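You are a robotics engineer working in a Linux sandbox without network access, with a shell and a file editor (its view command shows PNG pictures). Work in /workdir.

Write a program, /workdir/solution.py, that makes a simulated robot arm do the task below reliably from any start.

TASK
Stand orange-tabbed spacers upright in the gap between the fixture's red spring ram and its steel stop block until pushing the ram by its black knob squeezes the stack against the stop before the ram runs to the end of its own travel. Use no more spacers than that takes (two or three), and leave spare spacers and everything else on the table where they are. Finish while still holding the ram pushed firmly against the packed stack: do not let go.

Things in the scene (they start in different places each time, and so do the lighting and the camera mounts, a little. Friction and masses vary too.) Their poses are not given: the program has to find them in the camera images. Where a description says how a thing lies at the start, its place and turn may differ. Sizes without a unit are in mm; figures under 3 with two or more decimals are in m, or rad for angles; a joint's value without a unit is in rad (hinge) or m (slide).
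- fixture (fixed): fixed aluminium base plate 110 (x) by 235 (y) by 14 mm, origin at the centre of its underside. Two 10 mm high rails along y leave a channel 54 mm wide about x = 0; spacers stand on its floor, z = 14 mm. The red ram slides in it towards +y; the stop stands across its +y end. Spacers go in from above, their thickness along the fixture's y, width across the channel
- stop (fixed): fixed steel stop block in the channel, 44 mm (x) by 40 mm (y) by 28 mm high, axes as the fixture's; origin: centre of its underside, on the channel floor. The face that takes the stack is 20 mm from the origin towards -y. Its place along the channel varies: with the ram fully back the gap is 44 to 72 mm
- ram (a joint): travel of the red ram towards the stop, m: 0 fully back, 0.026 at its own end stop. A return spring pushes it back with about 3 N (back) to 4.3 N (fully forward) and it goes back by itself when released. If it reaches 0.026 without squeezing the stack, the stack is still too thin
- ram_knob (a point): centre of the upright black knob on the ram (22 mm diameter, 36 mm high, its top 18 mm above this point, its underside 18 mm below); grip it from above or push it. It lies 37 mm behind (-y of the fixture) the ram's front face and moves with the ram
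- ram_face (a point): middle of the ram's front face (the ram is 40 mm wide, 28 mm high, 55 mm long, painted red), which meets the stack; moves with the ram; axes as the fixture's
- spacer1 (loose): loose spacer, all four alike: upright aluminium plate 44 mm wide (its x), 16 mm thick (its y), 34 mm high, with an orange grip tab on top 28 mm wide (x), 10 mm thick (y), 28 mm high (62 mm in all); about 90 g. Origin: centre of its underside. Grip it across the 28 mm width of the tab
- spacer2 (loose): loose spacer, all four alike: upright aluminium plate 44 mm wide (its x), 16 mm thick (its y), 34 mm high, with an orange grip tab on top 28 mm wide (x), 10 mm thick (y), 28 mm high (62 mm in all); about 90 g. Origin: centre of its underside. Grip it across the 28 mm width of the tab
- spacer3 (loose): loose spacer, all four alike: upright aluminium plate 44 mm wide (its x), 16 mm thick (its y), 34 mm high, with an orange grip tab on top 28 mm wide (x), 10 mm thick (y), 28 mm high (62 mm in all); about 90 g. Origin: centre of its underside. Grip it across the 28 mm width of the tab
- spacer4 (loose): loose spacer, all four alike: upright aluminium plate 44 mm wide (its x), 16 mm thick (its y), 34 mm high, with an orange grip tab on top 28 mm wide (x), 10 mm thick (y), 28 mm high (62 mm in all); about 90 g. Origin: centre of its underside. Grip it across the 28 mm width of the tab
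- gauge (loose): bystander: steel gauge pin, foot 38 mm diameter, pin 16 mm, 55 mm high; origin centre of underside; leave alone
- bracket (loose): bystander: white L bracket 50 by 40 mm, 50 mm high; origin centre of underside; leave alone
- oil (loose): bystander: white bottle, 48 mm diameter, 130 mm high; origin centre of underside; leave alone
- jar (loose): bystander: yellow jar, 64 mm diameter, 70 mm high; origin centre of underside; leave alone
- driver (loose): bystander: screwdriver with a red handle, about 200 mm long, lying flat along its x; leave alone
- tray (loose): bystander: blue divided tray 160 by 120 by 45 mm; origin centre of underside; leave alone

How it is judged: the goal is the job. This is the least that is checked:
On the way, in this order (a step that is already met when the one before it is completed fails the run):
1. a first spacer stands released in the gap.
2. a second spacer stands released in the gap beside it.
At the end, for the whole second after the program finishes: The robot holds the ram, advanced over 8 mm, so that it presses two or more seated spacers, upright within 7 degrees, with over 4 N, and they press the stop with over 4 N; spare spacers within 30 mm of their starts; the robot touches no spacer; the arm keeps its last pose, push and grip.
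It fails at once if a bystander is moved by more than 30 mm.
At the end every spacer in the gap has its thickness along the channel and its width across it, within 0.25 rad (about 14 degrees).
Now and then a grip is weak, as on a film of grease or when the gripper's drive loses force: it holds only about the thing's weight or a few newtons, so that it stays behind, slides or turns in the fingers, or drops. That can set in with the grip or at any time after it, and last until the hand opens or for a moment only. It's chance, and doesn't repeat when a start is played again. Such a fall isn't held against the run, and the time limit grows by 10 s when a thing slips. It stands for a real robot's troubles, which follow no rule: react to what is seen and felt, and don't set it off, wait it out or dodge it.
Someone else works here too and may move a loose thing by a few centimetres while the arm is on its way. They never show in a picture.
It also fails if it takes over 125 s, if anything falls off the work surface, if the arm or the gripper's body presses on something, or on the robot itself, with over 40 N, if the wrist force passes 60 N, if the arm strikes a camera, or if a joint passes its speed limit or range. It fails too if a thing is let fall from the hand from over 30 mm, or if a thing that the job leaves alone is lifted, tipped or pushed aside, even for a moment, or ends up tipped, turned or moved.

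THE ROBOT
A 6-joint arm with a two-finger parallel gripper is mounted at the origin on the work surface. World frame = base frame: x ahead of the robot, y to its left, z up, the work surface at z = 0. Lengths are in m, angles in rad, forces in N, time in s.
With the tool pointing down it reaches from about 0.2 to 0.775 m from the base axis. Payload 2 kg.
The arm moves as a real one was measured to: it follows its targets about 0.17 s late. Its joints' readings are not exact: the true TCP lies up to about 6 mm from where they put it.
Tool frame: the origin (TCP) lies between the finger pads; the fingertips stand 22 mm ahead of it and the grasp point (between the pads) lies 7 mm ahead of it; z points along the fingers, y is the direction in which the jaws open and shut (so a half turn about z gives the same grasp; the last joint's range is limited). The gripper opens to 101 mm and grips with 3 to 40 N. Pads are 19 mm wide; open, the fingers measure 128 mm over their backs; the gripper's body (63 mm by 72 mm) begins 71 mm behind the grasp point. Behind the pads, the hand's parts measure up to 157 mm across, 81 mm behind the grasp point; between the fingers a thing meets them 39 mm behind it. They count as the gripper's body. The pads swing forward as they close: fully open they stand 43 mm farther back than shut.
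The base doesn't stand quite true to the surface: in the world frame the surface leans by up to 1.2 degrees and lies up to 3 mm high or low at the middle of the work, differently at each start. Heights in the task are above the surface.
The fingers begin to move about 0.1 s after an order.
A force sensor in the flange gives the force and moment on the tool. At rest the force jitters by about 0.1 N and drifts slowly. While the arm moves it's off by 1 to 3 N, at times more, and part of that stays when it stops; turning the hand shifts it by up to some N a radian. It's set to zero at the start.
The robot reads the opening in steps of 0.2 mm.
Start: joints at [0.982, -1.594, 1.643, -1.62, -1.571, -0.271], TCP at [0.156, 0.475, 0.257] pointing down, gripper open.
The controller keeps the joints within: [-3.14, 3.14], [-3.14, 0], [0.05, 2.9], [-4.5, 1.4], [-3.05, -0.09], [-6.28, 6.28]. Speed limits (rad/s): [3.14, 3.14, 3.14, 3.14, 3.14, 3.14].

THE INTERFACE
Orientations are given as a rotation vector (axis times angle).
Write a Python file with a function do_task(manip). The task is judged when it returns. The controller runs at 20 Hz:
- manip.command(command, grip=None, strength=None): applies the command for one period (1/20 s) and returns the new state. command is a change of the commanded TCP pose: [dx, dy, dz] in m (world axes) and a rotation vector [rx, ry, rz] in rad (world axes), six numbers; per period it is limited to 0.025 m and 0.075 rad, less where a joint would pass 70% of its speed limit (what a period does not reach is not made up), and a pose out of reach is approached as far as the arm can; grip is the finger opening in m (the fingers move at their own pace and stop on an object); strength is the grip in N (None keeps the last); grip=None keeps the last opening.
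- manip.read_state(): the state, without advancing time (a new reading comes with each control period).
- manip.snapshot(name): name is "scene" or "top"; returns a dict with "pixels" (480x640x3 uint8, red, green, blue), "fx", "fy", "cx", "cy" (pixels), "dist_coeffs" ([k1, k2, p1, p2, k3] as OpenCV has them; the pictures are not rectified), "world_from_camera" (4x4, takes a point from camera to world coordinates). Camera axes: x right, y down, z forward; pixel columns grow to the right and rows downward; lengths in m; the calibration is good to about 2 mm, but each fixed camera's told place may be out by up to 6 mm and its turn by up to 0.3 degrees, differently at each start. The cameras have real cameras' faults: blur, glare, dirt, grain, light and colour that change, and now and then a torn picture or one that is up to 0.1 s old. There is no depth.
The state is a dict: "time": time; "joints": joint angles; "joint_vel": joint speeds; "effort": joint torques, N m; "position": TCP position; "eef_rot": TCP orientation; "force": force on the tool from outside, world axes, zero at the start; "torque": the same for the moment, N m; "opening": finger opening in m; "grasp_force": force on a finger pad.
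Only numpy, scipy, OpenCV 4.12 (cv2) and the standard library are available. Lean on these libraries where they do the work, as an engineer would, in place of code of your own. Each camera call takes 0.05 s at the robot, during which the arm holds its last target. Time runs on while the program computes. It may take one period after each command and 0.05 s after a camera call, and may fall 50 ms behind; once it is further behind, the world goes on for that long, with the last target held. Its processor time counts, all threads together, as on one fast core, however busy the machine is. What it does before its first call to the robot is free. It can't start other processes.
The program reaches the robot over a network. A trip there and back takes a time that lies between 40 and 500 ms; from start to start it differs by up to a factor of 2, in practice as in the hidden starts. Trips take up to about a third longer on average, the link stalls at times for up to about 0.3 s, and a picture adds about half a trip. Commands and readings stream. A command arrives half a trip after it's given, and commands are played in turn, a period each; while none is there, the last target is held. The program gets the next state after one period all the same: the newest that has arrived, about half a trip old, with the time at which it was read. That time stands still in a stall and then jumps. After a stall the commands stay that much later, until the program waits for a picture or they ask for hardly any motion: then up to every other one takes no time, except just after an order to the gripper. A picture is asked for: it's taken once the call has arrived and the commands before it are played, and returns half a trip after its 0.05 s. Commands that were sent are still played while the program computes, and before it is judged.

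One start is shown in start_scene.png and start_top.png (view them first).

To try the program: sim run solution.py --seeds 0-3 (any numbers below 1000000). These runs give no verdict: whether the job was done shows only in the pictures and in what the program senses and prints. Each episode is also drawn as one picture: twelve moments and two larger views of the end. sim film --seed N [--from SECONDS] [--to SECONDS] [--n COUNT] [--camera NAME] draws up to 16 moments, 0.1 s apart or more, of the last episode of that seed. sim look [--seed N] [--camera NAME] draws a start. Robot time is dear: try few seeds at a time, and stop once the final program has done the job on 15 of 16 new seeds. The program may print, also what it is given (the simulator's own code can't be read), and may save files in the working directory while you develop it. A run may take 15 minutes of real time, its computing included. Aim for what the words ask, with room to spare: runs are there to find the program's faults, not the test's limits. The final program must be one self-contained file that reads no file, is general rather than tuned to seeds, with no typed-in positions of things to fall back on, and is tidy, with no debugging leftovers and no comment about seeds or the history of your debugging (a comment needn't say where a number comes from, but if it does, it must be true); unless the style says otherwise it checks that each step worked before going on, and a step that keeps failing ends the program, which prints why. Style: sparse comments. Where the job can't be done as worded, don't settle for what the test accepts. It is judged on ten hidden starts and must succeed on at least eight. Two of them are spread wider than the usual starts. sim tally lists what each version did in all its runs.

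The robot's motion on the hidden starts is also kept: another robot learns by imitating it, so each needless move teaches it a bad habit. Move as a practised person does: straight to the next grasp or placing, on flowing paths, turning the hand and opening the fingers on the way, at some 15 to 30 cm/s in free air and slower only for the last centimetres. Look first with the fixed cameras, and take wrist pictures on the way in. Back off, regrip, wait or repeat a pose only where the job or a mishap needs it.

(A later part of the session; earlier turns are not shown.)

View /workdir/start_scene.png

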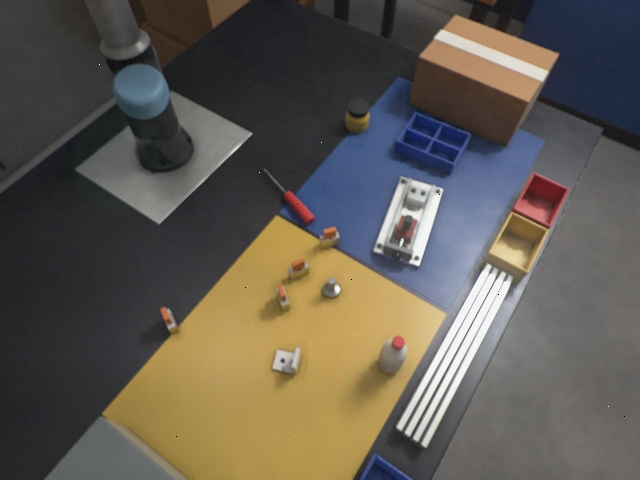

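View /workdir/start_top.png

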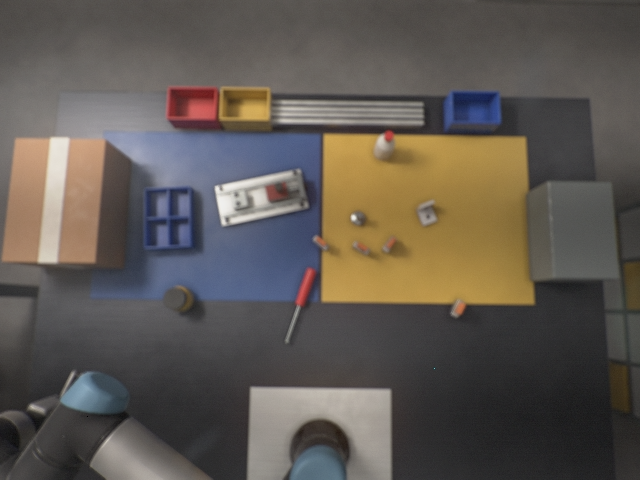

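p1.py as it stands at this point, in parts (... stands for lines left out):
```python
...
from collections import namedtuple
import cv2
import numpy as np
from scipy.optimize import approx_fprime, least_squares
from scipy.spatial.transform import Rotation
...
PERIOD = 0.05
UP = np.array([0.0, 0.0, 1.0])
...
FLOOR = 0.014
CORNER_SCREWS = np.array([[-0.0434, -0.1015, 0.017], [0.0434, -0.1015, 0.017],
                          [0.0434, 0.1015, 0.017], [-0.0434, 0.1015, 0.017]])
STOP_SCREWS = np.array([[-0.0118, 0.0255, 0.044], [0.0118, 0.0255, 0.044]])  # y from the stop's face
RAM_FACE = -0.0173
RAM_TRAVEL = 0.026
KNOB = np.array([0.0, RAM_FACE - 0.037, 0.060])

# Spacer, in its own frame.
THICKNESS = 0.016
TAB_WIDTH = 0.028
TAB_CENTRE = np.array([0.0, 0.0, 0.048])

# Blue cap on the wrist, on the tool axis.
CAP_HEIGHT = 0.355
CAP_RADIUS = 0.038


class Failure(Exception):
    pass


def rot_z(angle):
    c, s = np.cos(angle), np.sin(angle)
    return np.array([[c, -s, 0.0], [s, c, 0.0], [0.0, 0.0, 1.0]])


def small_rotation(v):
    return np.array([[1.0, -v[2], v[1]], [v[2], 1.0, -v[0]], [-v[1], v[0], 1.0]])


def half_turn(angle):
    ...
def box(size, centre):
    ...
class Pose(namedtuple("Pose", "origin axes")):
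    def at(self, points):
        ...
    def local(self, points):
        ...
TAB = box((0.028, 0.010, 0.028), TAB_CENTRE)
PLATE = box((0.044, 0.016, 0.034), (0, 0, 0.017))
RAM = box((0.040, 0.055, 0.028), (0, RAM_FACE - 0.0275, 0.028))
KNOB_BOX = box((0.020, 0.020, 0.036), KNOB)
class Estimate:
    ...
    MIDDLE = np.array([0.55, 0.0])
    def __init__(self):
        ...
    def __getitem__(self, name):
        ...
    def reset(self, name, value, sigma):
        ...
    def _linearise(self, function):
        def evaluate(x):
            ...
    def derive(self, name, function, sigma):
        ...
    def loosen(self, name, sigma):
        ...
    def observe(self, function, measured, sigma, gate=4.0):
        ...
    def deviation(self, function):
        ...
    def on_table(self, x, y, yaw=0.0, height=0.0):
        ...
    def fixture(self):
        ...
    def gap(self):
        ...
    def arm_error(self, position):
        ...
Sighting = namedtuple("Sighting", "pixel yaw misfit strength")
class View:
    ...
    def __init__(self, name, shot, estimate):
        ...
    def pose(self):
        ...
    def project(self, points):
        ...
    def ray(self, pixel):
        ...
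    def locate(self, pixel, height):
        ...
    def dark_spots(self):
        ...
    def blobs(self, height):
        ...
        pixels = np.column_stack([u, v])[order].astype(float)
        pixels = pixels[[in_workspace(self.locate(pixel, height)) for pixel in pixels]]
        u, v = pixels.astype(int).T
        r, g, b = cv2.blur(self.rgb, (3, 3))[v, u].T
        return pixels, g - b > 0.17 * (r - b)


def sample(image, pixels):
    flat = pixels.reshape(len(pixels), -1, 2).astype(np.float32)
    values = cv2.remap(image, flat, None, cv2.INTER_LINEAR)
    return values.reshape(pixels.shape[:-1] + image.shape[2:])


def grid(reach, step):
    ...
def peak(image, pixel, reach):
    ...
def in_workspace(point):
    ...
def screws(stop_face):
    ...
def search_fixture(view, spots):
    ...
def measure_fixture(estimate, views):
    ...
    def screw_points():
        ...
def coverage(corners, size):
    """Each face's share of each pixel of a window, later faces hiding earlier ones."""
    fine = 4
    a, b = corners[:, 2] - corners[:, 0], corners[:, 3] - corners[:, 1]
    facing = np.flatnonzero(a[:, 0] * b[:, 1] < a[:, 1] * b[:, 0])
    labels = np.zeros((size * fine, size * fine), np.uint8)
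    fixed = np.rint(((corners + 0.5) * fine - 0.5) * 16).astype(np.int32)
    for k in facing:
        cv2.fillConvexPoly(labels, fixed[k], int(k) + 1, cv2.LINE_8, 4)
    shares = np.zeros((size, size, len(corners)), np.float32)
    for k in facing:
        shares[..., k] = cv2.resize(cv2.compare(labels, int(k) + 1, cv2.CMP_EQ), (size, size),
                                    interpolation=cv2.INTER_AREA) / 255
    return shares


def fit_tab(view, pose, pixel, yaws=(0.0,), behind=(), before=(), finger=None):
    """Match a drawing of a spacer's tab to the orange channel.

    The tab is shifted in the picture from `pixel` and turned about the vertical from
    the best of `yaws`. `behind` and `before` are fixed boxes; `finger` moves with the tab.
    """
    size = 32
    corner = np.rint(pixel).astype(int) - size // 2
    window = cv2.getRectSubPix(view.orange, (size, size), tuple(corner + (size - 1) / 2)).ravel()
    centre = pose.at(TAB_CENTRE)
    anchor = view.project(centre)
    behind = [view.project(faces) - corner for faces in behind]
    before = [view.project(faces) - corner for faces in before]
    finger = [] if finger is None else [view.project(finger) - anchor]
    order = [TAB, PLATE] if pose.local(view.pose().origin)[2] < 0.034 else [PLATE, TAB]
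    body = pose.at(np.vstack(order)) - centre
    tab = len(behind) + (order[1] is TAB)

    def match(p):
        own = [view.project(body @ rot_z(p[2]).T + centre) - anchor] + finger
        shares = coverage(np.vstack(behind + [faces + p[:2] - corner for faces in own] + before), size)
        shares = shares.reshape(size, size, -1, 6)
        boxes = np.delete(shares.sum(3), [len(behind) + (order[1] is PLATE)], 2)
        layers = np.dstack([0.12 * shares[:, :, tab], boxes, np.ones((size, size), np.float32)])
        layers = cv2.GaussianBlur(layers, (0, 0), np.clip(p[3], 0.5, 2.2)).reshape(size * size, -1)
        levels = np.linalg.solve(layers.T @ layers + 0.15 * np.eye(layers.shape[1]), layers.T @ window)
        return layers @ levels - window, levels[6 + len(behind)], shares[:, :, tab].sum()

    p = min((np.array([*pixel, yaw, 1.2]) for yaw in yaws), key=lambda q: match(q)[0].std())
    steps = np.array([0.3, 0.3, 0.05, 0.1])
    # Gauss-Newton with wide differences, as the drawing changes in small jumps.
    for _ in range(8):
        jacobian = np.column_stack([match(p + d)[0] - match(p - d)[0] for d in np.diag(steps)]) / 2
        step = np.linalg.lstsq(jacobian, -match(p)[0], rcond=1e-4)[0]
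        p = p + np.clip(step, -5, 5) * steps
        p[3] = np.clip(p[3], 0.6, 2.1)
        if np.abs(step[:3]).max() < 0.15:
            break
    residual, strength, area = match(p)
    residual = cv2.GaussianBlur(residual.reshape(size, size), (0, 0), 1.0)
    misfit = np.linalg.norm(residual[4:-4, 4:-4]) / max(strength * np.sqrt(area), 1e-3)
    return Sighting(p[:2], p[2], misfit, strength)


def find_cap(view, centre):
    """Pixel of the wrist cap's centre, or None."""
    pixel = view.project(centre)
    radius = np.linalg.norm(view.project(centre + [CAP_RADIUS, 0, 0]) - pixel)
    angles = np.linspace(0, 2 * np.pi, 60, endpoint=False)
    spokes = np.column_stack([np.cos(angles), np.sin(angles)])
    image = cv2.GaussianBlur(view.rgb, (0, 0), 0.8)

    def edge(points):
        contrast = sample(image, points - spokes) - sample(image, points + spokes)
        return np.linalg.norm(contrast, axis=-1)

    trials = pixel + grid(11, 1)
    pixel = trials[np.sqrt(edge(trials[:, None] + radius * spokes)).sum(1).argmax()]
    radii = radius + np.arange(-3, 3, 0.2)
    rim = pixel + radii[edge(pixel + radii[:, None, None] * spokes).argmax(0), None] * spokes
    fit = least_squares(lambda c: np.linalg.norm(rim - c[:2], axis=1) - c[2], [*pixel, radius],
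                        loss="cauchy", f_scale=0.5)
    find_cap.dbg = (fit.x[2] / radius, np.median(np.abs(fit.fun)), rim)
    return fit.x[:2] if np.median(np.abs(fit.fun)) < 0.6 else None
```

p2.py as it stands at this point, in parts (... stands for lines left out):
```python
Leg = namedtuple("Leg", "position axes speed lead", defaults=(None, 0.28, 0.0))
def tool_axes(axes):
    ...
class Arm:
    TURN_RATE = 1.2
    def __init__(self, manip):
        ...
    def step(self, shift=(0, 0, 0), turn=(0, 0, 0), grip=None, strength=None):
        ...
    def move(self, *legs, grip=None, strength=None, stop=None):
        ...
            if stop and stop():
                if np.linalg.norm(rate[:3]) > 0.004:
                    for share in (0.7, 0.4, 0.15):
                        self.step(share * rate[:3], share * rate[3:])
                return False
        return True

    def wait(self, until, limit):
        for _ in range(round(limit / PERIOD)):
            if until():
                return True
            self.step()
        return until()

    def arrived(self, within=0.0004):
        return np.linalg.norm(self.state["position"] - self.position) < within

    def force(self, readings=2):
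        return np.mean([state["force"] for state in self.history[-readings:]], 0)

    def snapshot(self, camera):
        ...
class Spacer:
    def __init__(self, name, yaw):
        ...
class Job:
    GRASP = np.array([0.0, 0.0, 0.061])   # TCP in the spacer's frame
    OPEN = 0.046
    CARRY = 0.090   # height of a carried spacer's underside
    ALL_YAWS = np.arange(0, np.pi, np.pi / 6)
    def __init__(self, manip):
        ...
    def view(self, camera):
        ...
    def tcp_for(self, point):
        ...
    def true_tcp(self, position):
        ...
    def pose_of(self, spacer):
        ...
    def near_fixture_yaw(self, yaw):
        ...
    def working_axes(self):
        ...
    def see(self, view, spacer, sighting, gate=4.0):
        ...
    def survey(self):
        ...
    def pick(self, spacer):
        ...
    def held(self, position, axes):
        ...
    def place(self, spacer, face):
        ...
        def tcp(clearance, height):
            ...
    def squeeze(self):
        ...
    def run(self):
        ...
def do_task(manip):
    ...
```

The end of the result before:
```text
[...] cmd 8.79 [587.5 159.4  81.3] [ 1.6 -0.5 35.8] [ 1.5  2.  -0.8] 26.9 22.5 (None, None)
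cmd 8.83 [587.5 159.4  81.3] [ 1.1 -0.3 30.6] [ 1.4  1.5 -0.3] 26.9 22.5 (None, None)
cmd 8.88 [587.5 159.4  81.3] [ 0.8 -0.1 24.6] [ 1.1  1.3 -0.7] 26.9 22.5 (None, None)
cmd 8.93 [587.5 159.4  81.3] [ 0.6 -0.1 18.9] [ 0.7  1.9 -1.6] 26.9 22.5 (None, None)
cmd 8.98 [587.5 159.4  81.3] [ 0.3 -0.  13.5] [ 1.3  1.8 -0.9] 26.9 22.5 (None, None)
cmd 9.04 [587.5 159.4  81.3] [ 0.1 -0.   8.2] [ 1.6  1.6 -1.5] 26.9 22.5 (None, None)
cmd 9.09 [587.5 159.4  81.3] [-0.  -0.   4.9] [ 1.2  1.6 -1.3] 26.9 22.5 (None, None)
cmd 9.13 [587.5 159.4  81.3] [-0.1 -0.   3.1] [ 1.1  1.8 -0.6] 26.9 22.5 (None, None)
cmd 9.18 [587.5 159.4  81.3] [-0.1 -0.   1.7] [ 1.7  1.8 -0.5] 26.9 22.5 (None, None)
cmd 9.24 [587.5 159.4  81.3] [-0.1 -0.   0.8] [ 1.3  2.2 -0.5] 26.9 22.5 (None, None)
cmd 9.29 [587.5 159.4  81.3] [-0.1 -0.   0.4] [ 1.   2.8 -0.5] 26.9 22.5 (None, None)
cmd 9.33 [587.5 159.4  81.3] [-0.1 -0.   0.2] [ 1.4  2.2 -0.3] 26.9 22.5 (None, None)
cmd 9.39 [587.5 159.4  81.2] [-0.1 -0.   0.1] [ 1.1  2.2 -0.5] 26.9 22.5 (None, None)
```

```bash
cd /workdir; python3 - <<'E'
s=open('p1.py').read()
a=s.index('def fit_tab(');b=s.index('def find_cap(')
s=s[:a]+'''def descend(residual, start, steps, rounds=8):
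    """Gauss-Newton with wide differences, as a drawing changes in small jumps."""
    p = np.array(start, float)
    for _ in range(rounds):
        jacobian = np.column_stack([residual(p + d) - residual(p - d) for d in np.diag(steps)]) / 2
        step = np.linalg.lstsq(jacobian, -residual(p), rcond=1e-3)[0]
        p += np.clip(step, -4, 4) * steps
        if np.abs(step).max() < 0.2:
            break
    return p


def best_levels(layers, image):
    return np.linalg.solve(layers.T @ layers + 0.15 * np.eye(layers.shape[1]), layers.T @ image)


def fit_tab(view, pose, pixel, yaws=(0.0,), behind=(), before=(), finger=None):
    """Match a drawing of an upright spacer to the orange channel.

    The tab is shifted in the picture from `pixel` and turned about the vertical from
    the best of `yaws`. `behind` and `before` are fixed boxes; `finger` moves with the tab.
    """
    size = 32
    corner = np.rint(pixel).astype(int) - size // 2
    window = cv2.getRectSubPix(view.orange, (size, size), tuple(corner + (size - 1) / 2)).ravel()
    centre = pose.at(TAB_CENTRE)
    anchor = view.project(centre)
    behind = [view.project(faces) - corner for faces in behind]
    before = [view.project(faces) - corner for faces in before]
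    finger = [] if finger is None else [view.project(finger) - anchor]
    body = pose.at(np.vstack([PLATE, TAB])) - centre
    tab = len(behind) + 1

    def match(p):
        own = [view.project(body @ rot_z(p[2]).T + centre) - anchor] + finger
        shares = coverage(np.vstack(behind + [faces + p[:2] - corner for faces in own] + before), size)
        boxes = shares.sum(3)
        layers = np.dstack([boxes, FW * shares[:, :, tab], PW * shares[:, :, tab - 1], np.ones((size, size), np.float32)])
        layers[:, :, tab - 1] *= PB
        layers = cv2.GaussianBlur(layers, (0, 0), np.clip(p[3], 0.5, 2.2)).reshape(size * size, -1)
        levels = best_levels(layers, window)
        return layers @ levels - window, levels[tab], boxes[:, :, tab].sum()

    start = min(([*pixel, yaw, 1.2] for yaw in yaws), key=lambda p: match(np.array(p))[0].std())
    p = descend(lambda q: match(q)[0], start, np.array([0.3, 0.3, 0.05, 0.2]))
    residual, strength, area = match(p)
    residual = cv2.GaussianBlur(residual.reshape(size, size), (0, 0), 1.0)
    misfit = np.linalg.norm(residual[4:-4, 4:-4]) / max(strength * np.sqrt(area), 1e-3)
    return Sighting(p[:2], p[2], misfit, strength)


FW,PW,PB=.12,.1,.1
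'''+s[b:]
s=s.replace('''                                    interpolation=cv2.INTER_AREA) / 255
    return shares
''','''                                    interpolation=cv2.INTER_AREA) / 255
    return shares.reshape(size, size, -1, 6)
''')
open('p1.py','w').write(s)
E
cat > t2.py <<'E'
import p1
from p1 import *
import pickle,glob,time
np.set_printoptions(precision=2,suppress=True,linewidth=170)
Y=np.arange(0,np.pi,np.pi/6);D=[]
for f in sorted(glob.glob('data/st_*')):
    o=pickle.load(open(f,'rb'));e=Estimate();vs=[View(c,p,e) for c,p,_ in o[:2]];measure_fixture(e,vs)
    (a,ao),(b,bo)=vs[0].blobs(.05),vs[1].blobs(.05)
    for u in b[bo][:4]:
        X=vs[1].locate(u,.05);w=min(a,key=lambda w:np.linalg.norm(vs[0].locate(w,.05)-X));D.append((e,vs,X,(w,u)))
good=None
for cfg in [(.12,0,0),(.12,.1,.1),(.03,.1,.1),(.03,.3,.3),(.06,.05,.05),(.4,.1,.1),(.4,.4,.4),(0,0,0),(0,.1,.1),(.12,.2,0)]:
    p1.FW,p1.PW,p1.PB=cfg;R=[];t=time.time()
    for e,vs,X,us in D:
        s=[fit_tab(v,e.on_table(*X[:2]),u,Y) for v,u in zip(vs,us)]
        R.append([np.degrees(half_turn(s[0].yaw-s[1].yaw)),s[0].misfit,s[1].misfit,*1e3*(vs[0].locate(s[0].pixel,.048)-vs[1].locate(s[1].pixel,.048))[:2]])
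    R=np.array(R)
    if good is None: good=R[:,1]<.22
    P=R[:,3:].reshape(15,4,2);P=(P-np.median(P,1,keepdims=True)).reshape(-1,2)
    print(cfg,good.sum(),np.percentile(abs(R[good,0]),[50,75,90,100]),np.median(R[:,1:3],0),R[:,2].max().round(2),P[good].std(0),np.median(R[good,3:],0),round((time.time()-t)/120,3))
E
OMP_NUM_THREADS=1 python3 t2.py
```

```text
(0.12, 0, 0) 46 [1.46 2.8  4.27 7.51] [0.14 0.11] 0.34 [1.08 1.  ] [ 0.12 -0.08] 0.025
(0.12, 0.1, 0.1) 46 [1.58 2.59 3.72 9.99] [0.14 0.1 ] 0.26 [1.05 0.76] [-0.08 -0.09] 0.025
(0.03, 0.1, 0.1) 46 [1.82 2.4  3.39 7.42] [0.13 0.13] 0.28 [0.93 0.71] [ 0.8  -1.01] 0.025
(0.03, 0.3, 0.3) 46 [1.99 2.87 3.82 5.76] [0.13 0.12] 0.26 [0.94 0.73] [ 0.8  -0.91] 0.026
(0.06, 0.05, 0.05) 46 [1.67 2.46 3.4  7.56] [0.14 0.12] 0.3 [1.02 0.74] [ 0.36 -0.63] 0.025
(0.4, 0.1, 0.1) 46 [1.26 2.74 4.27 8.21] [0.15 0.09] 0.34 [1.27 0.86] [-0.68  0.26] 0.026
(0.4, 0.4, 0.4) 46 [1.54 2.55 3.93 9.2 ] [0.15 0.08] 0.26 [1.14 0.84] [-0.66  0.36] 0.026
(0, 0, 0) 46 [ 1.9   2.96  5.36 10.87] [0.13 0.14] 0.37 [0.94 0.76] [ 0.63 -1.2 ] 0.025
(0, 0.1, 0.1) 46 [ 1.6   2.78  4.02 12.37] [0.13 0.13] 0.28 [0.94 0.72] [ 0.84 -1.1 ] 0.025
(0.12, 0.2, 0) 46 [1.53 2.44 3.41 7.11] [0.13 0.1 ] 0.25 [1.02 0.78] [-0.02  0.03] 0.024
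```

```bash
cd /workdir; python3 - <<'E'
s=open('p1.py').read()
s=s.replace('''        boxes = shares.sum(3)
        layers = np.dstack([boxes, FW * shares[:, :, tab], PW * shares[:, :, tab - 1], np.ones((size, size), np.float32)])
        layers[:, :, tab - 1] *= PB
''','''        boxes = np.delete(shares.sum(3), plate, 2)
        # Single faces may differ a little: shading on the tab, reflections on the plate.
        layers = np.dstack([boxes, 0.12 * shares[:, :, tab], 0.2 * shares[:, :, plate],
                            np.ones((size, size), np.float32)])
''').replace("levels[tab], boxes[:, :, tab].sum()","levels[len(behind)], shares[:, :, tab].sum()").replace("    tab = len(behind) + 1\n","    plate, tab = len(behind), len(behind) + 1\n").replace("FW,PW,PB=.12,.1,.1\n","").replace("\n\n\n\ndef find_cap","\n\n\ndef find_cap")
s=s.replace('''class Failure(Exception):
    pass
''','''class Failure(Exception):
    """The job cannot go on."""


class Mishap(Exception):
    """A step went wrong and the spacers have to be looked for again."""
''')
s=s.replace('''def sample(image, pixels):''','''def sample(image, pixels):''')
s=s.replace('''def find_cap(view, centre):''','''def convincing(sighting, misfit=0.35):
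    return sighting.misfit < misfit and sighting.strength > 16


def find_bottle(views):
    """The bottle's red cap, the only red thing that high, or None."""
    top, scene = ([view.locate(p, BOTTLE_HEIGHT - 0.006) for p, orange in zip(*view.blobs(BOTTLE_HEIGHT))
                   if not orange] for view in views)
    pairs = [(a, b) for a in top[:8] for b in scene[:8] if np.linalg.norm(a - b) < 0.012]
    return np.mean(min(pairs, key=lambda pair: np.linalg.norm(pair[0] - pair[1])), 0) if pairs else None


def clutter(view):
    """Mask of what is neither the surface nor a shadow on it."""
    picture = cv2.blur(view.rgb, (3, 3))
    surface = cv2.medianBlur(picture.astype(np.uint8), 61).astype(np.float32)
    shade = np.clip((picture * surface).sum(2) / ((surface ** 2).sum(2) + 1), 0.55, 1.15)
    return (np.linalg.norm(picture - shade[..., None] * surface, axis=2) > 28).astype(np.float32)


def find_cap(view, centre):''')
s=s.replace('''# Blue cap on''','''BOTTLE_HEIGHT = 0.130

# Blue cap on''')
open('p1.py','w').write(s)

s=open('p2.py').read()
s=s[:s.index('    def wait(self, until')]+'''    def press(self, direction, distance, speed, lead, stop):
        """Advance until `stop`, the target never over `lead` ahead of the last reading.

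        The readings come late, so the bounded lead is what limits the contact force.
        """
        start, rate = self.position, 0.0
        for _ in range(round((3 + 3 * distance / speed) / PERIOD)):
            left = distance - (self.position - start) @ direction
            if stop() or (left < 1e-5 and self.arrived(0.001)):
                break
            room = lead - (self.position - self.state["position"]) @ direction
            rate = np.clip(min(rate + speed * PERIOD / 3, room / 2, left), 0, speed * PERIOD)
            self.step(rate * direction)
        return stop()

    def hold(self, seconds, until=lambda: False):
        for _ in range(round(seconds / PERIOD)):
            if until():
                break
            self.step()
        return until()

    def catch_up(self):
        """Hold until the readings show the effect of the commands sent so far."""
        self.hold(2.0, lambda: self.state["time"] >= self.caught_up_at)

    def arrived(self, within=0.0005):
        return np.linalg.norm(self.state["position"] - self.position) < within

    def still(self):
        recent = np.array([state["position"] for state in self.history[-4:]])
        return np.ptp(recent, axis=0).max() < 0.00005

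    def force(self, readings=2):
        return np.mean([state["force"] for state in self.history[-readings:]], 0)

    def grasp(self, width, strength):
        """Close the fingers; true if they hold something about `width` wide."""
        self.step(grip=max(width - 0.014, 0.0), strength=strength)
        self.hold(2.0, lambda: self.state["grasp_force"] > 0.6 * strength or not self.holds(width) or (
            self.state["opening"] < width + 0.002 and self.state["opening"] == self.history[-3]["opening"]))
        return self.holds(width) and self.state["opening"] < width + 0.003

    def holds(self, width):
        return self.state["opening"] > width - 0.0055

    def release(self, opening):
        self.step(grip=opening)
        self.hold(0.2)

    def snapshot(self, camera):
        shot = self.manip.snapshot(camera)
        self.state = self.manip.read_state()
        self.history.append(self.state)
        return shot
'''
a=s.index('    def catch_up');b=s.index('    def arrived')
s=s[:a]+s[b:]
open('p2.py','w').write(s)
E
cat > p3.py <<'E'


# ---------------------------------------------------------------------- task

class Spacer:
    def __init__(self, name, yaw):
        self.name, self.yaw = name, yaw
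        self.home = None
        self.handled = False    # taken up, so no longer a spare
        self.fallen = None      # its pose while it is not upright


class Job:
    GRASP = np.array([0.0, 0.0, 0.061])   # TCP in the spacer's frame
    KNOB_GRASP = KNOB + [0.0, 0.0, 0.012]
    OPEN = 0.046
    CARRY = 0.098                         # height of a carried spacer's underside
    PUSH = 19.0
    STIFFNESS = np.array([6000.0, 6000.0, 9000.0])
    ALL_YAWS = np.arange(0, np.pi, np.pi / 6)

    def __init__(self, manip):
        self.arm, self.est = Arm(manip), Estimate()
        self.spacers, self.seated = [], []
        self.first_views, self.bottle, self.clutter = None, None, None
        self.cap_seen = False
        self.unchecked = None

    def run(self):
        self.survey()
        # A gap near the limit is tried with two spacers first.
        needed = 2 if self.est.gap() < 2 * THICKNESS + RAM_TRAVEL + 0.0015 else 3
        print(f"Gap {self.est.gap() * 1000:.1f} mm")
        mishaps = 0
        while True:
            try:
                if len(self.seated) < needed:
                    self.add_spacer(last=len(self.seated) + 1 == needed)
                elif self.squeeze():
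                    print(f"Holding the ram against {len(self.seated)} spacers")
                    return
                else:
                    needed += 1
            except Mishap as mishap:
                print(f"Mishap: {mishap}")
                mishaps += 1
                if mishaps > 5:
                    raise Failure(f"too many mishaps, the last: {mishap}")
                self.take_stock()

    # Geometry

    def tcp_for(self, point):
        return point - self.est.arm_error(point)

    def true_tcp(self, position):
        return position + self.est.arm_error(position)

    def pose_of(self, spacer):
        return self.est.on_table(*self.est[spacer.name], spacer.yaw, FLOOR * (spacer in self.seated))

    def held_pose(self, position, axes):
        return Pose(self.true_tcp(position) + axes @ self.est["hand"], tool_axes(axes))

    def wrist_yaw(self, yaw):
        """Of the two equal grasps, the one nearer to the grasp at the fixture."""
        reference = half_turn(self.est["fixture"][2])
        return reference + half_turn(yaw - reference)

    def fixture_tool_axes(self):
        return tool_axes(self.est.on_table(0, 0, half_turn(self.est["fixture"][2])).axes)

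    def along_channel(self, spacer):
        return self.est.fixture().local(self.pose_of(spacer).origin)[1]

    def stack_face(self):
        return min([self.est["fixture"][3]] + [self.along_channel(s) - THICKNESS / 2 for s in self.seated])

    def travel(self, target, axes, height, **options):
        """Up to `height`, across and down to `target`, over the bottle if it is in the way."""
        start = self.arm.position
        line = np.linspace(start[:2], target[:2], 30)
        if self.bottle is None or np.linalg.norm(line - self.bottle[:2], axis=1).min() < 0.085:
            height = max(height, BOTTLE_HEIGHT + (0.085 if "stop" in options else 0.04))
        legs = [Leg(np.append(start[:2], height))] if start[2] < height - 0.015 else []
        if target[2] < height - 0.015:
            legs += [Leg(np.append(target[:2], height), axes, lead=0.25), Leg(target, lead=0.3)]
        else:
            legs += [Leg(target, axes, lead=0.25)]
        return self.arm.move(*legs, **options)

    # Looking

    def view(self, camera):
        return View(camera, self.arm.snapshot(camera), self.est)

    def observe_tab(self, view, spacer, sighting):
        return self.est.observe(lambda: view.project(self.pose_of(spacer).at(TAB_CENTRE)),
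                                sighting.pixel, 0.15 + 2 * sighting.misfit)

    def survey(self):
        for attempt in range(4):
            self.est = Estimate()
            views = [self.view("top"), self.view("scene")]
            if measure_fixture(self.est, views):
                self.find_spacers(views)
                if len(self.spacers) >= (3 if attempt < 3 else 2):
                    self.first_views, self.bottle, self.clutter = views, find_bottle(views), clutter(views[0])
                    return
        raise Failure("the fixture and enough spacers were not found in the pictures")

    def find_spacers(self, views):
        found, self.spacers = [], []
        for view in views:
            pixels, orange = view.blobs(TAB_CENTRE[2])
            for pixel in pixels[orange][:5]:
                pose = self.est.on_table(*view.locate(pixel, TAB_CENTRE[2])[:2])
                if np.any(np.abs(self.est.fixture().local(pose.origin)[:2]) > [0.06, 0.12]):
                    sighting = fit_tab(view, pose, pixel, self.ALL_YAWS)
                    if convincing(sighting):
                        found.append((view, sighting, view.locate(sighting.pixel, TAB_CENTRE[2])[:2]))
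        found.sort(key=lambda f: f[1].misfit / f[1].strength)
        while found and len(self.spacers) < 4:
            best_view, best, place = found[0]
            near = [f[:2] for f in found if np.linalg.norm(f[2] - place) < 0.035]
            found = [f for f in found if np.linalg.norm(f[2] - place) >= 0.035]
            pair = near[:1] + [f for f in near if f[0] is not best_view][:1]
            if len(pair) < 2 and not convincing(best, 0.25):
                continue
            turn = np.average([half_turn(s.yaw - best.yaw) for _, s in pair],
                              weights=[(2 if v.name == "scene" else 1) / s.misfit ** 2 for v, s in pair])
            spacer = Spacer(f"spacer {len(self.spacers) + 1}", self.wrist_yaw(best.yaw + turn))
            self.est.reset(spacer.name, place, 0.03)
            for view, sighting in pair:
                self.observe_tab(view, spacer, sighting)
            spacer.home = place
            self.spacers.append(spacer)

    def look_at_cap(self):
        """Tie the arm to the cameras by the blue cap on its wrist."""
        view, state = self.view("top"), self.arm.state
        offset = -CAP_HEIGHT * Rotation.from_rotvec(state["eef_rot"]).as_matrix()[:, 2]

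        def cap():
            return self.true_tcp(state["position"]) + offset + self.est["cap"]

        pixel = find_cap(view, cap())
        print("DBG cap", pixel, view.project(cap()), find_cap.dbg[:2])
        self.cap_seen = pixel is not None and self.est.observe(lambda: view.project(cap()), pixel, 0.4)

    def follow(self, view, spacer, reach=0.09):
        """Find a standing spacer again, where it was or where it has been moved to."""
        pose = self.pose_of(spacer)
        others = [self.pose_of(s).origin for s in self.spacers if s is not spacer]
        pixels, orange = view.blobs(TAB_CENTRE[2])
        places = [(view.locate(pixel, TAB_CENTRE[2]), pixel) for pixel in pixels[orange][:8]]
        for place, pixel in sorted(places, key=lambda p: np.linalg.norm((p[0] - pose.origin)[:2])):
            if np.linalg.norm((place - pose.origin)[:2]) > max(reach, 0.012):
                break
            if any(np.linalg.norm((place - other)[:2]) < 0.02 for other in others):
                continue
            sighting = fit_tab(view, pose, pixel, self.ALL_YAWS)
            shift = np.linalg.norm(view.locate(sighting.pixel, TAB_CENTRE[2]) - pose.at(TAB_CENTRE))
            turn = half_turn(sighting.yaw)
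            print("DBG look %.1f mm %.1f deg" % (shift * 1e3, np.degrees(turn)), sighting[2:])
            if not convincing(sighting) or shift > reach:
                continue
            if shift > 0.003 or abs(turn) > 0.15:
                self.est.loosen(spacer.name, 0.03)
                self.observe_tab(view, spacer, sighting)
                spacer.yaw += turn
            return True
        return False

    def stands_in_gap(self, view, spacer):
        """Check a seated spacer in a picture, and refine its place."""
        pose, fixture = self.pose_of(spacer), self.est.fixture()
        eye = fixture.local(view.pose().origin)[1]
        behind, before = [fixture.at(RAM)], [fixture.at(KNOB_BOX)]
        for other in sorted(self.seated, key=lambda s: -abs(self.along_channel(s) - eye)):
            if other is not spacer:
                nearer = abs(self.along_channel(other) - eye) < abs(self.along_channel(spacer) - eye)
                (before if nearer else behind).append(self.pose_of(other).at(TAB))
        expected = view.project(pose.at(TAB_CENTRE))
        sighting = fit_tab(view, pose, expected, behind=behind, before=before)
        miss = view.locate(sighting.pixel, FLOOR + TAB_CENTRE[2]) - pose.at(TAB_CENTRE)
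        print("DBG seated", view.name, miss @ fixture.axes * 1e3, np.degrees(sighting.yaw), sighting[2:])
        if not convincing(sighting) or np.linalg.norm(miss) > 0.005 or abs(sighting.yaw) > 0.3:
            return False
        self.est.loosen(spacer.name, 0.0008)
        self.observe_tab(view, spacer, sighting)
        return True

    # Spacers

    def awkwardness(self, spacer):
        """The way to carry it, plus penalties for things close to where the hand must go."""
        pose = self.pose_of(spacer)
        cost = np.linalg.norm(pose.origin - self.est.fixture().origin) - 10 * spacer.handled
        fingers = [[x, y, 0.045] for x in (-0.046, -0.039, -0.032, 0.032, 0.039, 0.046) for y in (-0.012, 0, 0.012)]
        cost += 1.5 * sample(self.clutter, self.first_views[0].project(pose.at(fingers))).mean()
        if self.bottle is not None:
            across = np.abs(pose.local(self.bottle)[:2]) - [0.050, 0.034]
            cost += 40 * max(0.040 - np.linalg.norm(np.maximum(across, 0)), 0)
        return cost

    def add_spacer(self, last):
        fallen = [s for s in self.spacers if s.fallen]
        if fallen:
            return self.stand_up(fallen[0])
        loose = [s for s in self.spacers if s not in self.seated]
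        if not loose:
            raise Failure("no spacer is left")
        print("DBG cost", [round(self.awkwardness(s), 2) for s in loose])
        spacer = min(loose, key=self.awkwardness)
        for _ in range(3):
            self.approach(spacer)
            if self.pick(spacer) and self.carry(spacer):
                return self.seat(spacer, last)
        raise Mishap(f"{spacer.name} keeps staying behind")

    def approach(self, spacer):
        """Stop just above and behind the spacer, as the scene camera sees it, and look again."""
        pose = self.pose_of(spacer)
        away = (pose.origin - self.first_views[1].pose().origin) * [1, 1, 0]
        look = self.tcp_for(pose.at(self.GRASP)) + 0.06 * UP + 0.025 * away / np.linalg.norm(away)
        self.travel(look, tool_axes(pose.axes), look[2], grip=self.OPEN)
        scene = self.view("scene")
        if not self.cap_seen:
            self.look_at_cap()
        if self.unchecked:
            placed, self.unchecked = self.unchecked, None
            if not (self.stands_in_gap(scene, placed) or self.stands_in_gap(self.view("top"), placed)):
                raise Mishap(f"{placed.name} is not seen where it was put")
        # One that slipped from the fingers and lies elsewhere may not be upright.
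        reach = 0.005 if spacer.handled else 0.09
        if not (self.follow(scene, spacer, reach) or self.follow(self.view("scene"), spacer, reach)):
            raise Mishap(f"{spacer.name} is not seen where it stood")

    def pick(self, spacer):
        arm, est = self.arm, self.est
        pose = self.pose_of(spacer)
        axes, grasp = tool_axes(pose.axes), self.tcp_for(pose.at(self.GRASP))
        rest = arm.force()
        if not arm.move(Leg(grasp + 0.04 * UP, axes, 0.16), Leg(grasp, speed=0.1, lead=0.2),
                        stop=lambda: arm.force()[2] - rest[2] > 10):
            raise Mishap(f"the fingers met something on the way down to {spacer.name}")
        arm.hold(0.05)
        if not arm.grasp(TAB_WIDTH, 20):
            print("DBG opening", arm.state["opening"])
            arm.release(self.OPEN)
            print(f"Missed {spacer.name}")
            return False
        spacer.handled = True
        # The fingers centre the tab across its width; the other two offsets stay.
        est.derive("hand", lambda: (self.pose_of(spacer).origin - self.true_tcp(grasp)) @ axes * [1, 0, 1], 0.0005)
        return True

    def slot_tcp(self, clearance, height):
        """TCP that puts the held spacer `clearance` from the stack, its underside at `height`."""
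        point = self.est.fixture().at([0, self.stack_face() - clearance - THICKNESS / 2, height])
        return self.tcp_for(point - self.fixture_tool_axes() @ self.est["hand"])

    def entry_clearance(self):
        room = self.stack_face() - RAM_FACE - THICKNESS
        if room < 0.003:
            raise Failure("there is no room for another spacer")
        return min(0.006, room / 2)

    def carry(self, spacer):
        """Take the held spacer above the gap; false if it slid out during the lift."""
        arm = self.arm
        start, hover = arm.position, self.slot_tcp(self.entry_clearance(), self.CARRY)
        if self.travel(hover, self.fixture_tool_axes(), start[2] + self.CARRY, stop=lambda: not arm.holds(TAB_WIDTH)):
            return True
        print("DBG lost at", arm.state["time"], arm.state["position"] - start)
        if np.linalg.norm((arm.state["position"] - start)[:2]) > 0.03:
            raise Mishap(f"{spacer.name} dropped on the way")
        print(f"{spacer.name} stayed behind")
        return False

    def look_at_held(self):
        """Measure the held tab against the fixture; false if it cannot be made out."""
        view, axes = self.view("scene"), self.fixture_tool_axes()
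        position = self.arm.state["position"]
        if not self.arm.holds(TAB_WIDTH):
            raise Mishap("the spacer dropped above the gap")
        pose = self.held_pose(position, axes)
        expected = view.project(pose.at(TAB_CENTRE))
        pixels, orange = view.blobs(self.CARRY + TAB_CENTRE[2])
        near = [p for p in pixels[orange] if np.linalg.norm(p - expected) < 10] + [expected]
        side = np.sign(pose.local(view.pose().origin)[0])
        pad = box((0.012, 0.016, 0.040), (side * 0.020, 0, 0.001))
        sighting = fit_tab(view, pose, near[0], finger=Pose(self.true_tcp(position), pose.axes).at(pad))
        print("DBG held", self.arm.state["opening"], sighting.pixel - expected, np.degrees(sighting.yaw), sighting[2:])
        if not convincing(sighting):
            return False
        # A tab that is far from where it should be has slid down in the fingers.
        for slack, gate in (([0, 0, 0.0003], 3.0), ([0.001, 0, 0.012], 3.5)):
            self.est.loosen("hand", slack)
            if self.est.observe(lambda: view.project(self.held_pose(position, axes).at(TAB_CENTRE)),
                                sighting.pixel, 0.45, gate):
                print("DBG hand", self.est["hand"] * 1e3, gate)
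                return True
        return False

    def seat(self, spacer, last):
        arm, est = self.arm, self.est
        axes = self.fixture_tool_axes()

        def underside(position):
            return est.fixture().local(self.held_pose(position, axes).origin)[2]

        def lost():
            return not arm.holds(TAB_WIDTH)

        for _ in range(3):
            arm.hold(0.2)
            if not any(self.look_at_held() for _ in range(3)):
                raise Failure("the held spacer cannot be made out above the gap")
            clearance, rest = self.entry_clearance(), arm.force()
            doubt = est.deviation(lambda: underside(arm.position))[0]
            low = self.slot_tcp(clearance, FLOOR + doubt)
            mark = len(arm.history)

            def touching():
                return arm.force()[2] - rest[2] > 3.5

            arm.move(Leg(self.slot_tcp(clearance, self.CARRY - 0.012), speed=0.12),
                     Leg(self.slot_tcp(clearance, FLOOR + doubt + 0.008), speed=0.14, lead=0.2),
                     Leg(low, speed=0.03, lead=0.15), stop=lambda: lost() or arm.force()[2] - rest[2] > 8)
            arm.press(-UP, 0.015, 0.006, 0.0028, lambda: lost() or touching())
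            if lost():
                raise Mishap(f"{spacer.name} dropped into the gap")
            pushing = [s["position"] for s in arm.history[mark:] if s["force"][2] - rest[2] > 3]
            touch = pushing[-1] if pushing else arm.state["position"]
            print("DBG touch %.2f+-%.2f" % (underside(touch) * 1e3, doubt * 1e3), arm.force() - rest, arm.state["time"])
            if underside(touch) < FLOOR + 0.007:
                break
            print(f"{spacer.name} touched down too high")
            est.loosen("hand", [0.002, 0.001, 0.005])
            arm.move(Leg(self.slot_tcp(clearance, self.CARRY), speed=0.15))
        else:
            raise Failure("the spacer does not go down into the gap")
        if not est.observe(lambda: underside(touch), FLOOR, 0.0004):
            est.loosen("hand", [0, 0, 0.01])
            est.observe(lambda: underside(touch), FLOOR, 0.0004)
        # Take the load off and, if more spacers may follow, close up to the stack.
        if last and (len(self.seated) > 1 or est.gap() < 0.056):
            final = touch + 0.0003 * UP
        else:
            final = np.append(self.slot_tcp(0.0013, FLOOR)[:2], touch[2] + 0.0005)
        arm.move(Leg(final, speed=0.025))
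        arm.release(self.OPEN)
        est.derive(spacer.name, lambda: self.held_pose(final, axes).origin[:2], 0.0005)
        spacer.yaw = self.wrist_yaw(est["fixture"][2])
        self.seated.append(spacer)
        self.unchecked = spacer

    # Ram

    def squeeze(self):
        """Push the ram; true if it holds the stack, false if it ran to its own end."""
        arm, est = self.arm, self.est
        fixture, axes = est.fixture(), self.fixture_tool_axes()
        along = fixture.axes[:, 1]
        knob = self.tcp_for(fixture.at(self.KNOB_GRASP))
        expected = est.gap() - THICKNESS * len(self.seated)
        for _ in range(4):
            if np.all(np.abs(fixture.local(arm.position) - fixture.local(knob)) < [0.008, 0.12, 0.02]):
                arm.move(Leg(knob, axes, 0.1), grip=self.OPEN)
            else:
                self.travel(knob + 0.045 * UP, axes, knob[2] + 0.05, grip=self.OPEN)
                arm.move(Leg(knob, speed=0.1))
            arm.hold(0.15)
            travel = self.push_ram(along, expected)
            print("DBG travel", travel, expected)
            if travel is not None and travel < RAM_TRAVEL - 0.0003 and abs(travel - expected) < 0.003:
                return True
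            if travel is not None and travel < expected - 0.003:
                arm.move(Leg(knob, speed=0.05))
                arm.release(self.OPEN)
                raise Mishap("the ram stopped short of where the stack should stop it")
            if travel is not None and abs(travel - RAM_TRAVEL) < 0.0015 and expected > RAM_TRAVEL - 0.002:
                print("The stack is still too thin")
                arm.move(Leg(knob, speed=0.06))
                arm.release(self.OPEN)
                self.pack_estimates()
                return False
            print("The knob slipped")
            arm.release(self.OPEN)
        raise Failure("the ram cannot be held against the stack")

    def push_ram(self, along, expected):
        """Grip the knob and push until it is held firmly. Returns the ram's travel, or None if it slipped."""
        arm = self.arm
        if not arm.grasp(KNOB_WIDTH, 35):
            return None
        near = [s for s in arm.history[-20:] if s["opening"] > KNOB_WIDTH + 0.002 and s["grasp_force"] < 1]
        rest, start = np.mean([s["force"] for s in near[-3:]], 0), arm.position

        def push():
            return (rest - arm.force()) @ along

        def travel():
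            return (arm.state["position"] - start) @ along - FINGER_GIVE * push()

        def slipped():
            return not arm.holds(KNOB_WIDTH) or travel() > min(expected + 0.004, RAM_TRAVEL + 0.002)

        # Give way to the side loads that closing on the fixed knob has built up.
        relief = np.clip((arm.force(1) - rest) / self.STIFFNESS, -0.004, 0.004)
        relief -= (relief @ along) * along
        print("DBG relief", relief @ self.est.fixture().axes * 1e3)
        arm.move(Leg(start + relief + max(min(expected, RAM_TRAVEL) - 0.012, 0.003) * along, speed=0.025))
        arm.press(along, 0.02, 0.009, 0.0055, lambda: slipped() or push() > 10)
        for _ in range(4):
            arm.hold(1.5, lambda: slipped() or arm.still())
            print("DBG push", push(), travel(), arm.state["opening"], arm.state["time"])
            if slipped():
                return None
            if 0.8 * self.PUSH < push() < 1.7 * self.PUSH:
                arm.hold(0.3)
                return travel() if push() > 0.7 * self.PUSH and not slipped() else None
            arm.move(Leg(arm.position + (self.PUSH - push()) / self.STIFFNESS[0] * along, speed=0.01))
            arm.hold(0.6)
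        return None

    def pack_estimates(self):
        """The ram has pushed the spacers at least as far as its own end."""
        face = RAM_FACE + RAM_TRAVEL
        for spacer in sorted(self.seated, key=self.along_channel):
            shift = max(face + THICKNESS / 2 - self.along_channel(spacer), 0)
            self.est[spacer.name][:] += shift * self.est.fixture().axes[:2, 1]
            face = self.along_channel(spacer) + THICKNESS / 2
E
cat > p4.py <<'E'

    def take_stock(self):
        self.arm.move(Leg(self.arm.position + 0.1 * UP))
        self.view("top"); self.view("scene")
        raise Failure("not yet")


def do_task(manip):
    try:
        Job(manip).run()
    except Failure as failure:
        print(f"Stopped: {failure}")
E
sed -i 's/^KNOB = np.array.*/&\nKNOB_WIDTH = 0.022\nFINGER_GIVE = 4.5e-5  # m per N of push on the knob/' p1.py
cat > mk.sh <<'E'
cat p1.py p2.py p3.py p4.py devtail.py $1 > dev.py
E
sh mk.sh; sim run dev.py --seeds 2-5
```

```text
seed 2: ran (31.28 s, 0.68 s of it while the program computed)
  peaks (forces smoothed over 0.04 s; joint_speed as a share of its limit): {'wrist_N': 37.74, 'joint_speed': 0.43}; upsets: ['spacer1 was moved 19 mm at 3.9 s']
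  printed:
    Gap 48.7 mm
    DBG cost [np.float64(0.68), np.float64(0.4), np.float64(0.54), np.float64(0.5)]
    DBG cap [378.4761 219.1559] [380.5541 219.6299] (np.float64(1.0244255272208236), np.float64(0.5060090979898177))
    DBG look 18.8 mm -1.2 deg (np.float64(0.06917171684115403), np.float64(47.366422293997445))
    DBG held 0.02714 [1.0489 1.6963] 1.376317331333171 (np.float64(0.10280773532836997), np.float64(46.90432630371046))
    DBG hand [-0.7315  0.1361 61.1941] 3.0
    DBG touch 12.74+-1.89 [-0.2048 -0.121   3.8528] 12.025
    DBG cost [np.float64(0.68), np.float64(0.54), np.float64(0.5)]
    DBG seated scene [-1.4717  0.178  -0.0123] 9.222290342383271 (np.float64(18221.796660535205), np.float64(-0.006989967603666452))
    DBG seated top [ 1.6679 -0.3211 -0.0123] 2.998042847104452 (np.float64(0.21428685491473387), np.float64(29.803484048370624))
    DBG look 0.4 mm 3.4 deg (np.float64(0.14552822941327592), np.float64(34.75585250316526))
    DBG held 0.02714 [ 1.1992 -1.0926] 7.750574572880059 (np.float64(0.15570942742695423), np.float64(43.900987718704954))
    DBG hand [ 1.5969  0.0101 59.9486] 3.0
    DBG touch 13.22+-1.43 [-0.669   0.1711  4.796 ] 22.1833
    DBG relief [-2.3884  0.0001  1.6879]
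    DBG push 36.70365970828298 0.016777974543005586 0.01955 27.5333
    DBG push 14.547056849003898 0.017090020028342607 0.01955 28.5833
    DBG push 19.768117941861096 0.017058189260995192 0.01955 29.3833
    DBG travel 0.01706509844446389 0.016764961094901193
    Holding the ram against 2 spacers
    end time 29.6833
    data/run_3513030.pkl
seed 3: stopped at 14.17 s: the force at the wrist passed 60 N (14.17 s, 0.24 s of it while the program computed)
  peaks (forces smoothed over 0.04 s; joint_speed as a share of its limit): {'wrist_N': 60.19, 'joint_speed': 0.28}; upsets: ['spacer1 was moved 25 mm at 5.2 s']
  printed:
    Gap 64.6 mm
    DBG cost [np.float64(0.57), np.float64(0.36), np.float64(0.48), np.float64(0.26)]
    DBG cap [342.6179 159.849 ] [343.2913 159.086 ] (np.float64(1.0519330688274966), np.float64(0.42278725645721416))
    DBG look 0.8 mm -4.2 deg (np.float64(0.14381087478627255), np.float64(54.25164076434343))
    DBG held 0.02714 [ 3.302  -4.1495] 14.212731023672402 (np.float64(0.27357842781139735), np.float64(33.58432503401501))
    DBG hand [ 1.382   0.1149 45.2899] 3.5
    DBG touch 28.92+-2.51 [-4.4725 -0.3556 20.8837] 9.2667
    spacer 4 touched down too high
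    DBG held 0.027370000000000002 [ 2.3772 -2.2584] 13.709674997741764 (np.float64(0.3339086253850563), np.float64(29.790592008552057))
    DBG hand [ 4.1329  0.9581 38.6753] 3.0
    DBG touch 28.68+-3.01 [-4.1408 -0.2885 19.3304] 11.625
    spacer 4 touched down too high
    DBG held 0.027370000000000002 [ 1.506  -1.0498] -3.172596411444752 (np.float64(0.3007796434215051), np.float64(32.53913457198672))
    DBG hand [ 6.1377  1.8229 35.8744] 3.0
    DBG touch 25.75+-3.46 [-3.0134 -0.6555 15.6019] 14.0083
    spacer 4 touched down too high
seed 4: ran (29.79 s, 0.53 s of it while the program computed)
  peaks (forces smoothed over 0.04 s; joint_speed as a share of its limit): {'wrist_N': 40.11, 'joint_speed': 0.2}
  printed:
    Gap 53.8 mm
    DBG cost [np.float64(0.38), np.float64(0.45), np.float64(0.4), np.float64(0.5)]
    DBG cap [367.5402 110.2976] [368.2788 106.3607] (np.float64(1.0313896314242201), np.float64(0.39131667680703863))
    DBG look 0.5 mm -1.3 deg (np.float64(0.05755724217380791), np.float64(51.92694756912719))
    DBG held 0.027370000000000002 [1.4669 0.0604] -3.1671844762658354 (np.float64(0.11823528584233768), np.float64(46.12944763928282))
    DBG hand [-0.1197  0.1009 59.8982] 3.0
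    DBG touch 13.10+-1.91 [-0.166  -0.1821  5.3418] 11.8667
    DBG cost [np.float64(0.45), np.float64(0.4), np.float64(0.5)]
    DBG seated scene [ 1.4359 -0.5953 -0.0067] -0.9824844192537985 (np.float64(0.1410518732092094), np.float64(36.95472261799743))
    DBG look 0.6 mm -2.5 deg (np.float64(0.09658523772170745), np.float64(43.74428308198857))
    DBG held 0.02714 [ 0.4092 -0.9155] -3.8520807044060854 (np.float64(0.14911614339512458), np.float64(45.51844588475058))
    DBG hand [ 0.5774 -0.0403 59.926 ] 3.0
    DBG touch 13.99+-1.26 [-0.7516  0.1663  5.663 ] 21.225
    DBG relief [-3.0994  0.      2.2712]
    DBG push 32.75357565891333 0.022425465438069943 0.01955 26.9583
    DBG push 17.513464355854364 0.022565756670702052 0.01955 27.925
    DBG travel 0.0225564839192846 0.021772928286537957
    Holding the ram against 2 spacers
    end time 28.2333
    data/run_3596737.pkl
seed 5: ran (28.07 s, 0.67 s of it while the program computed)
  peaks (forces smoothed over 0.04 s; joint_speed as a share of its limit): {'wrist_N': 54.73, 'joint_speed': 0.24}
  printed:
    Gap 54.7 mm
    DBG cost [np.float64(0.35), np.float64(0.6), np.float64(0.4), np.float64(0.77)]
    DBG cap [369.1129 220.9841] [370.2115 219.3017] (np.float64(1.0131858668726568), np.float64(0.25415571522791147))
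    DBG look 0.6 mm -0.7 deg (np.float64(0.1712109911032705), np.float64(48.04250896091258))
    DBG held 0.02714 [1.2302 2.0532] -6.904407859913716 (np.float64(0.181239545646484), np.float64(53.03740617435603))
    DBG hand [-0.9898  0.1692 60.9   ] 3.0
    DBG touch 13.13+-1.84 [-1.5069 -0.115   4.9369] 10.6917
    DBG cost [np.float64(0.6), np.float64(0.4), np.float64(0.74)]
    DBG seated scene [ 2.3885  0.3056 -0.023 ] -11.703779859050487 (np.float64(0.24873692938792258), np.float64(40.20993249399951))
    DBG look 0.6 mm 1.5 deg (np.float64(0.1436510322105706), np.float64(55.60792190703766))
    DBG held 0.02714 [ 0.2811 -0.4322] -8.791852404302876 (np.float64(0.1833761929133992), np.float64(51.329196995272866))
    DBG hand [ 0.3721  0.0081 60.7433] 3.0
    DBG touch 13.68+-1.30 [-0.2913 -0.8205  4.8421] 20.7
    DBG relief [-3.9969  0.0001  3.8477]
    DBG push 26.60751547311038 0.02283070108031133 0.01955 26.25
    DBG travel 0.022818898349475515 0.022674705273731374
    Holding the ram against 2 spacers
    end time 26.5583
    data/run_3545896.pkl
seed 2 drawn, picture: /workdir/pics/film_21_2.png
seed 3 drawn, picture: /workdir/pics/film_21_3.png
seed 4 drawn, picture: /workdir/pics/film_21_4.png
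seed 5 drawn, picture: /workdir/pics/film_21_5.png
4 run
```

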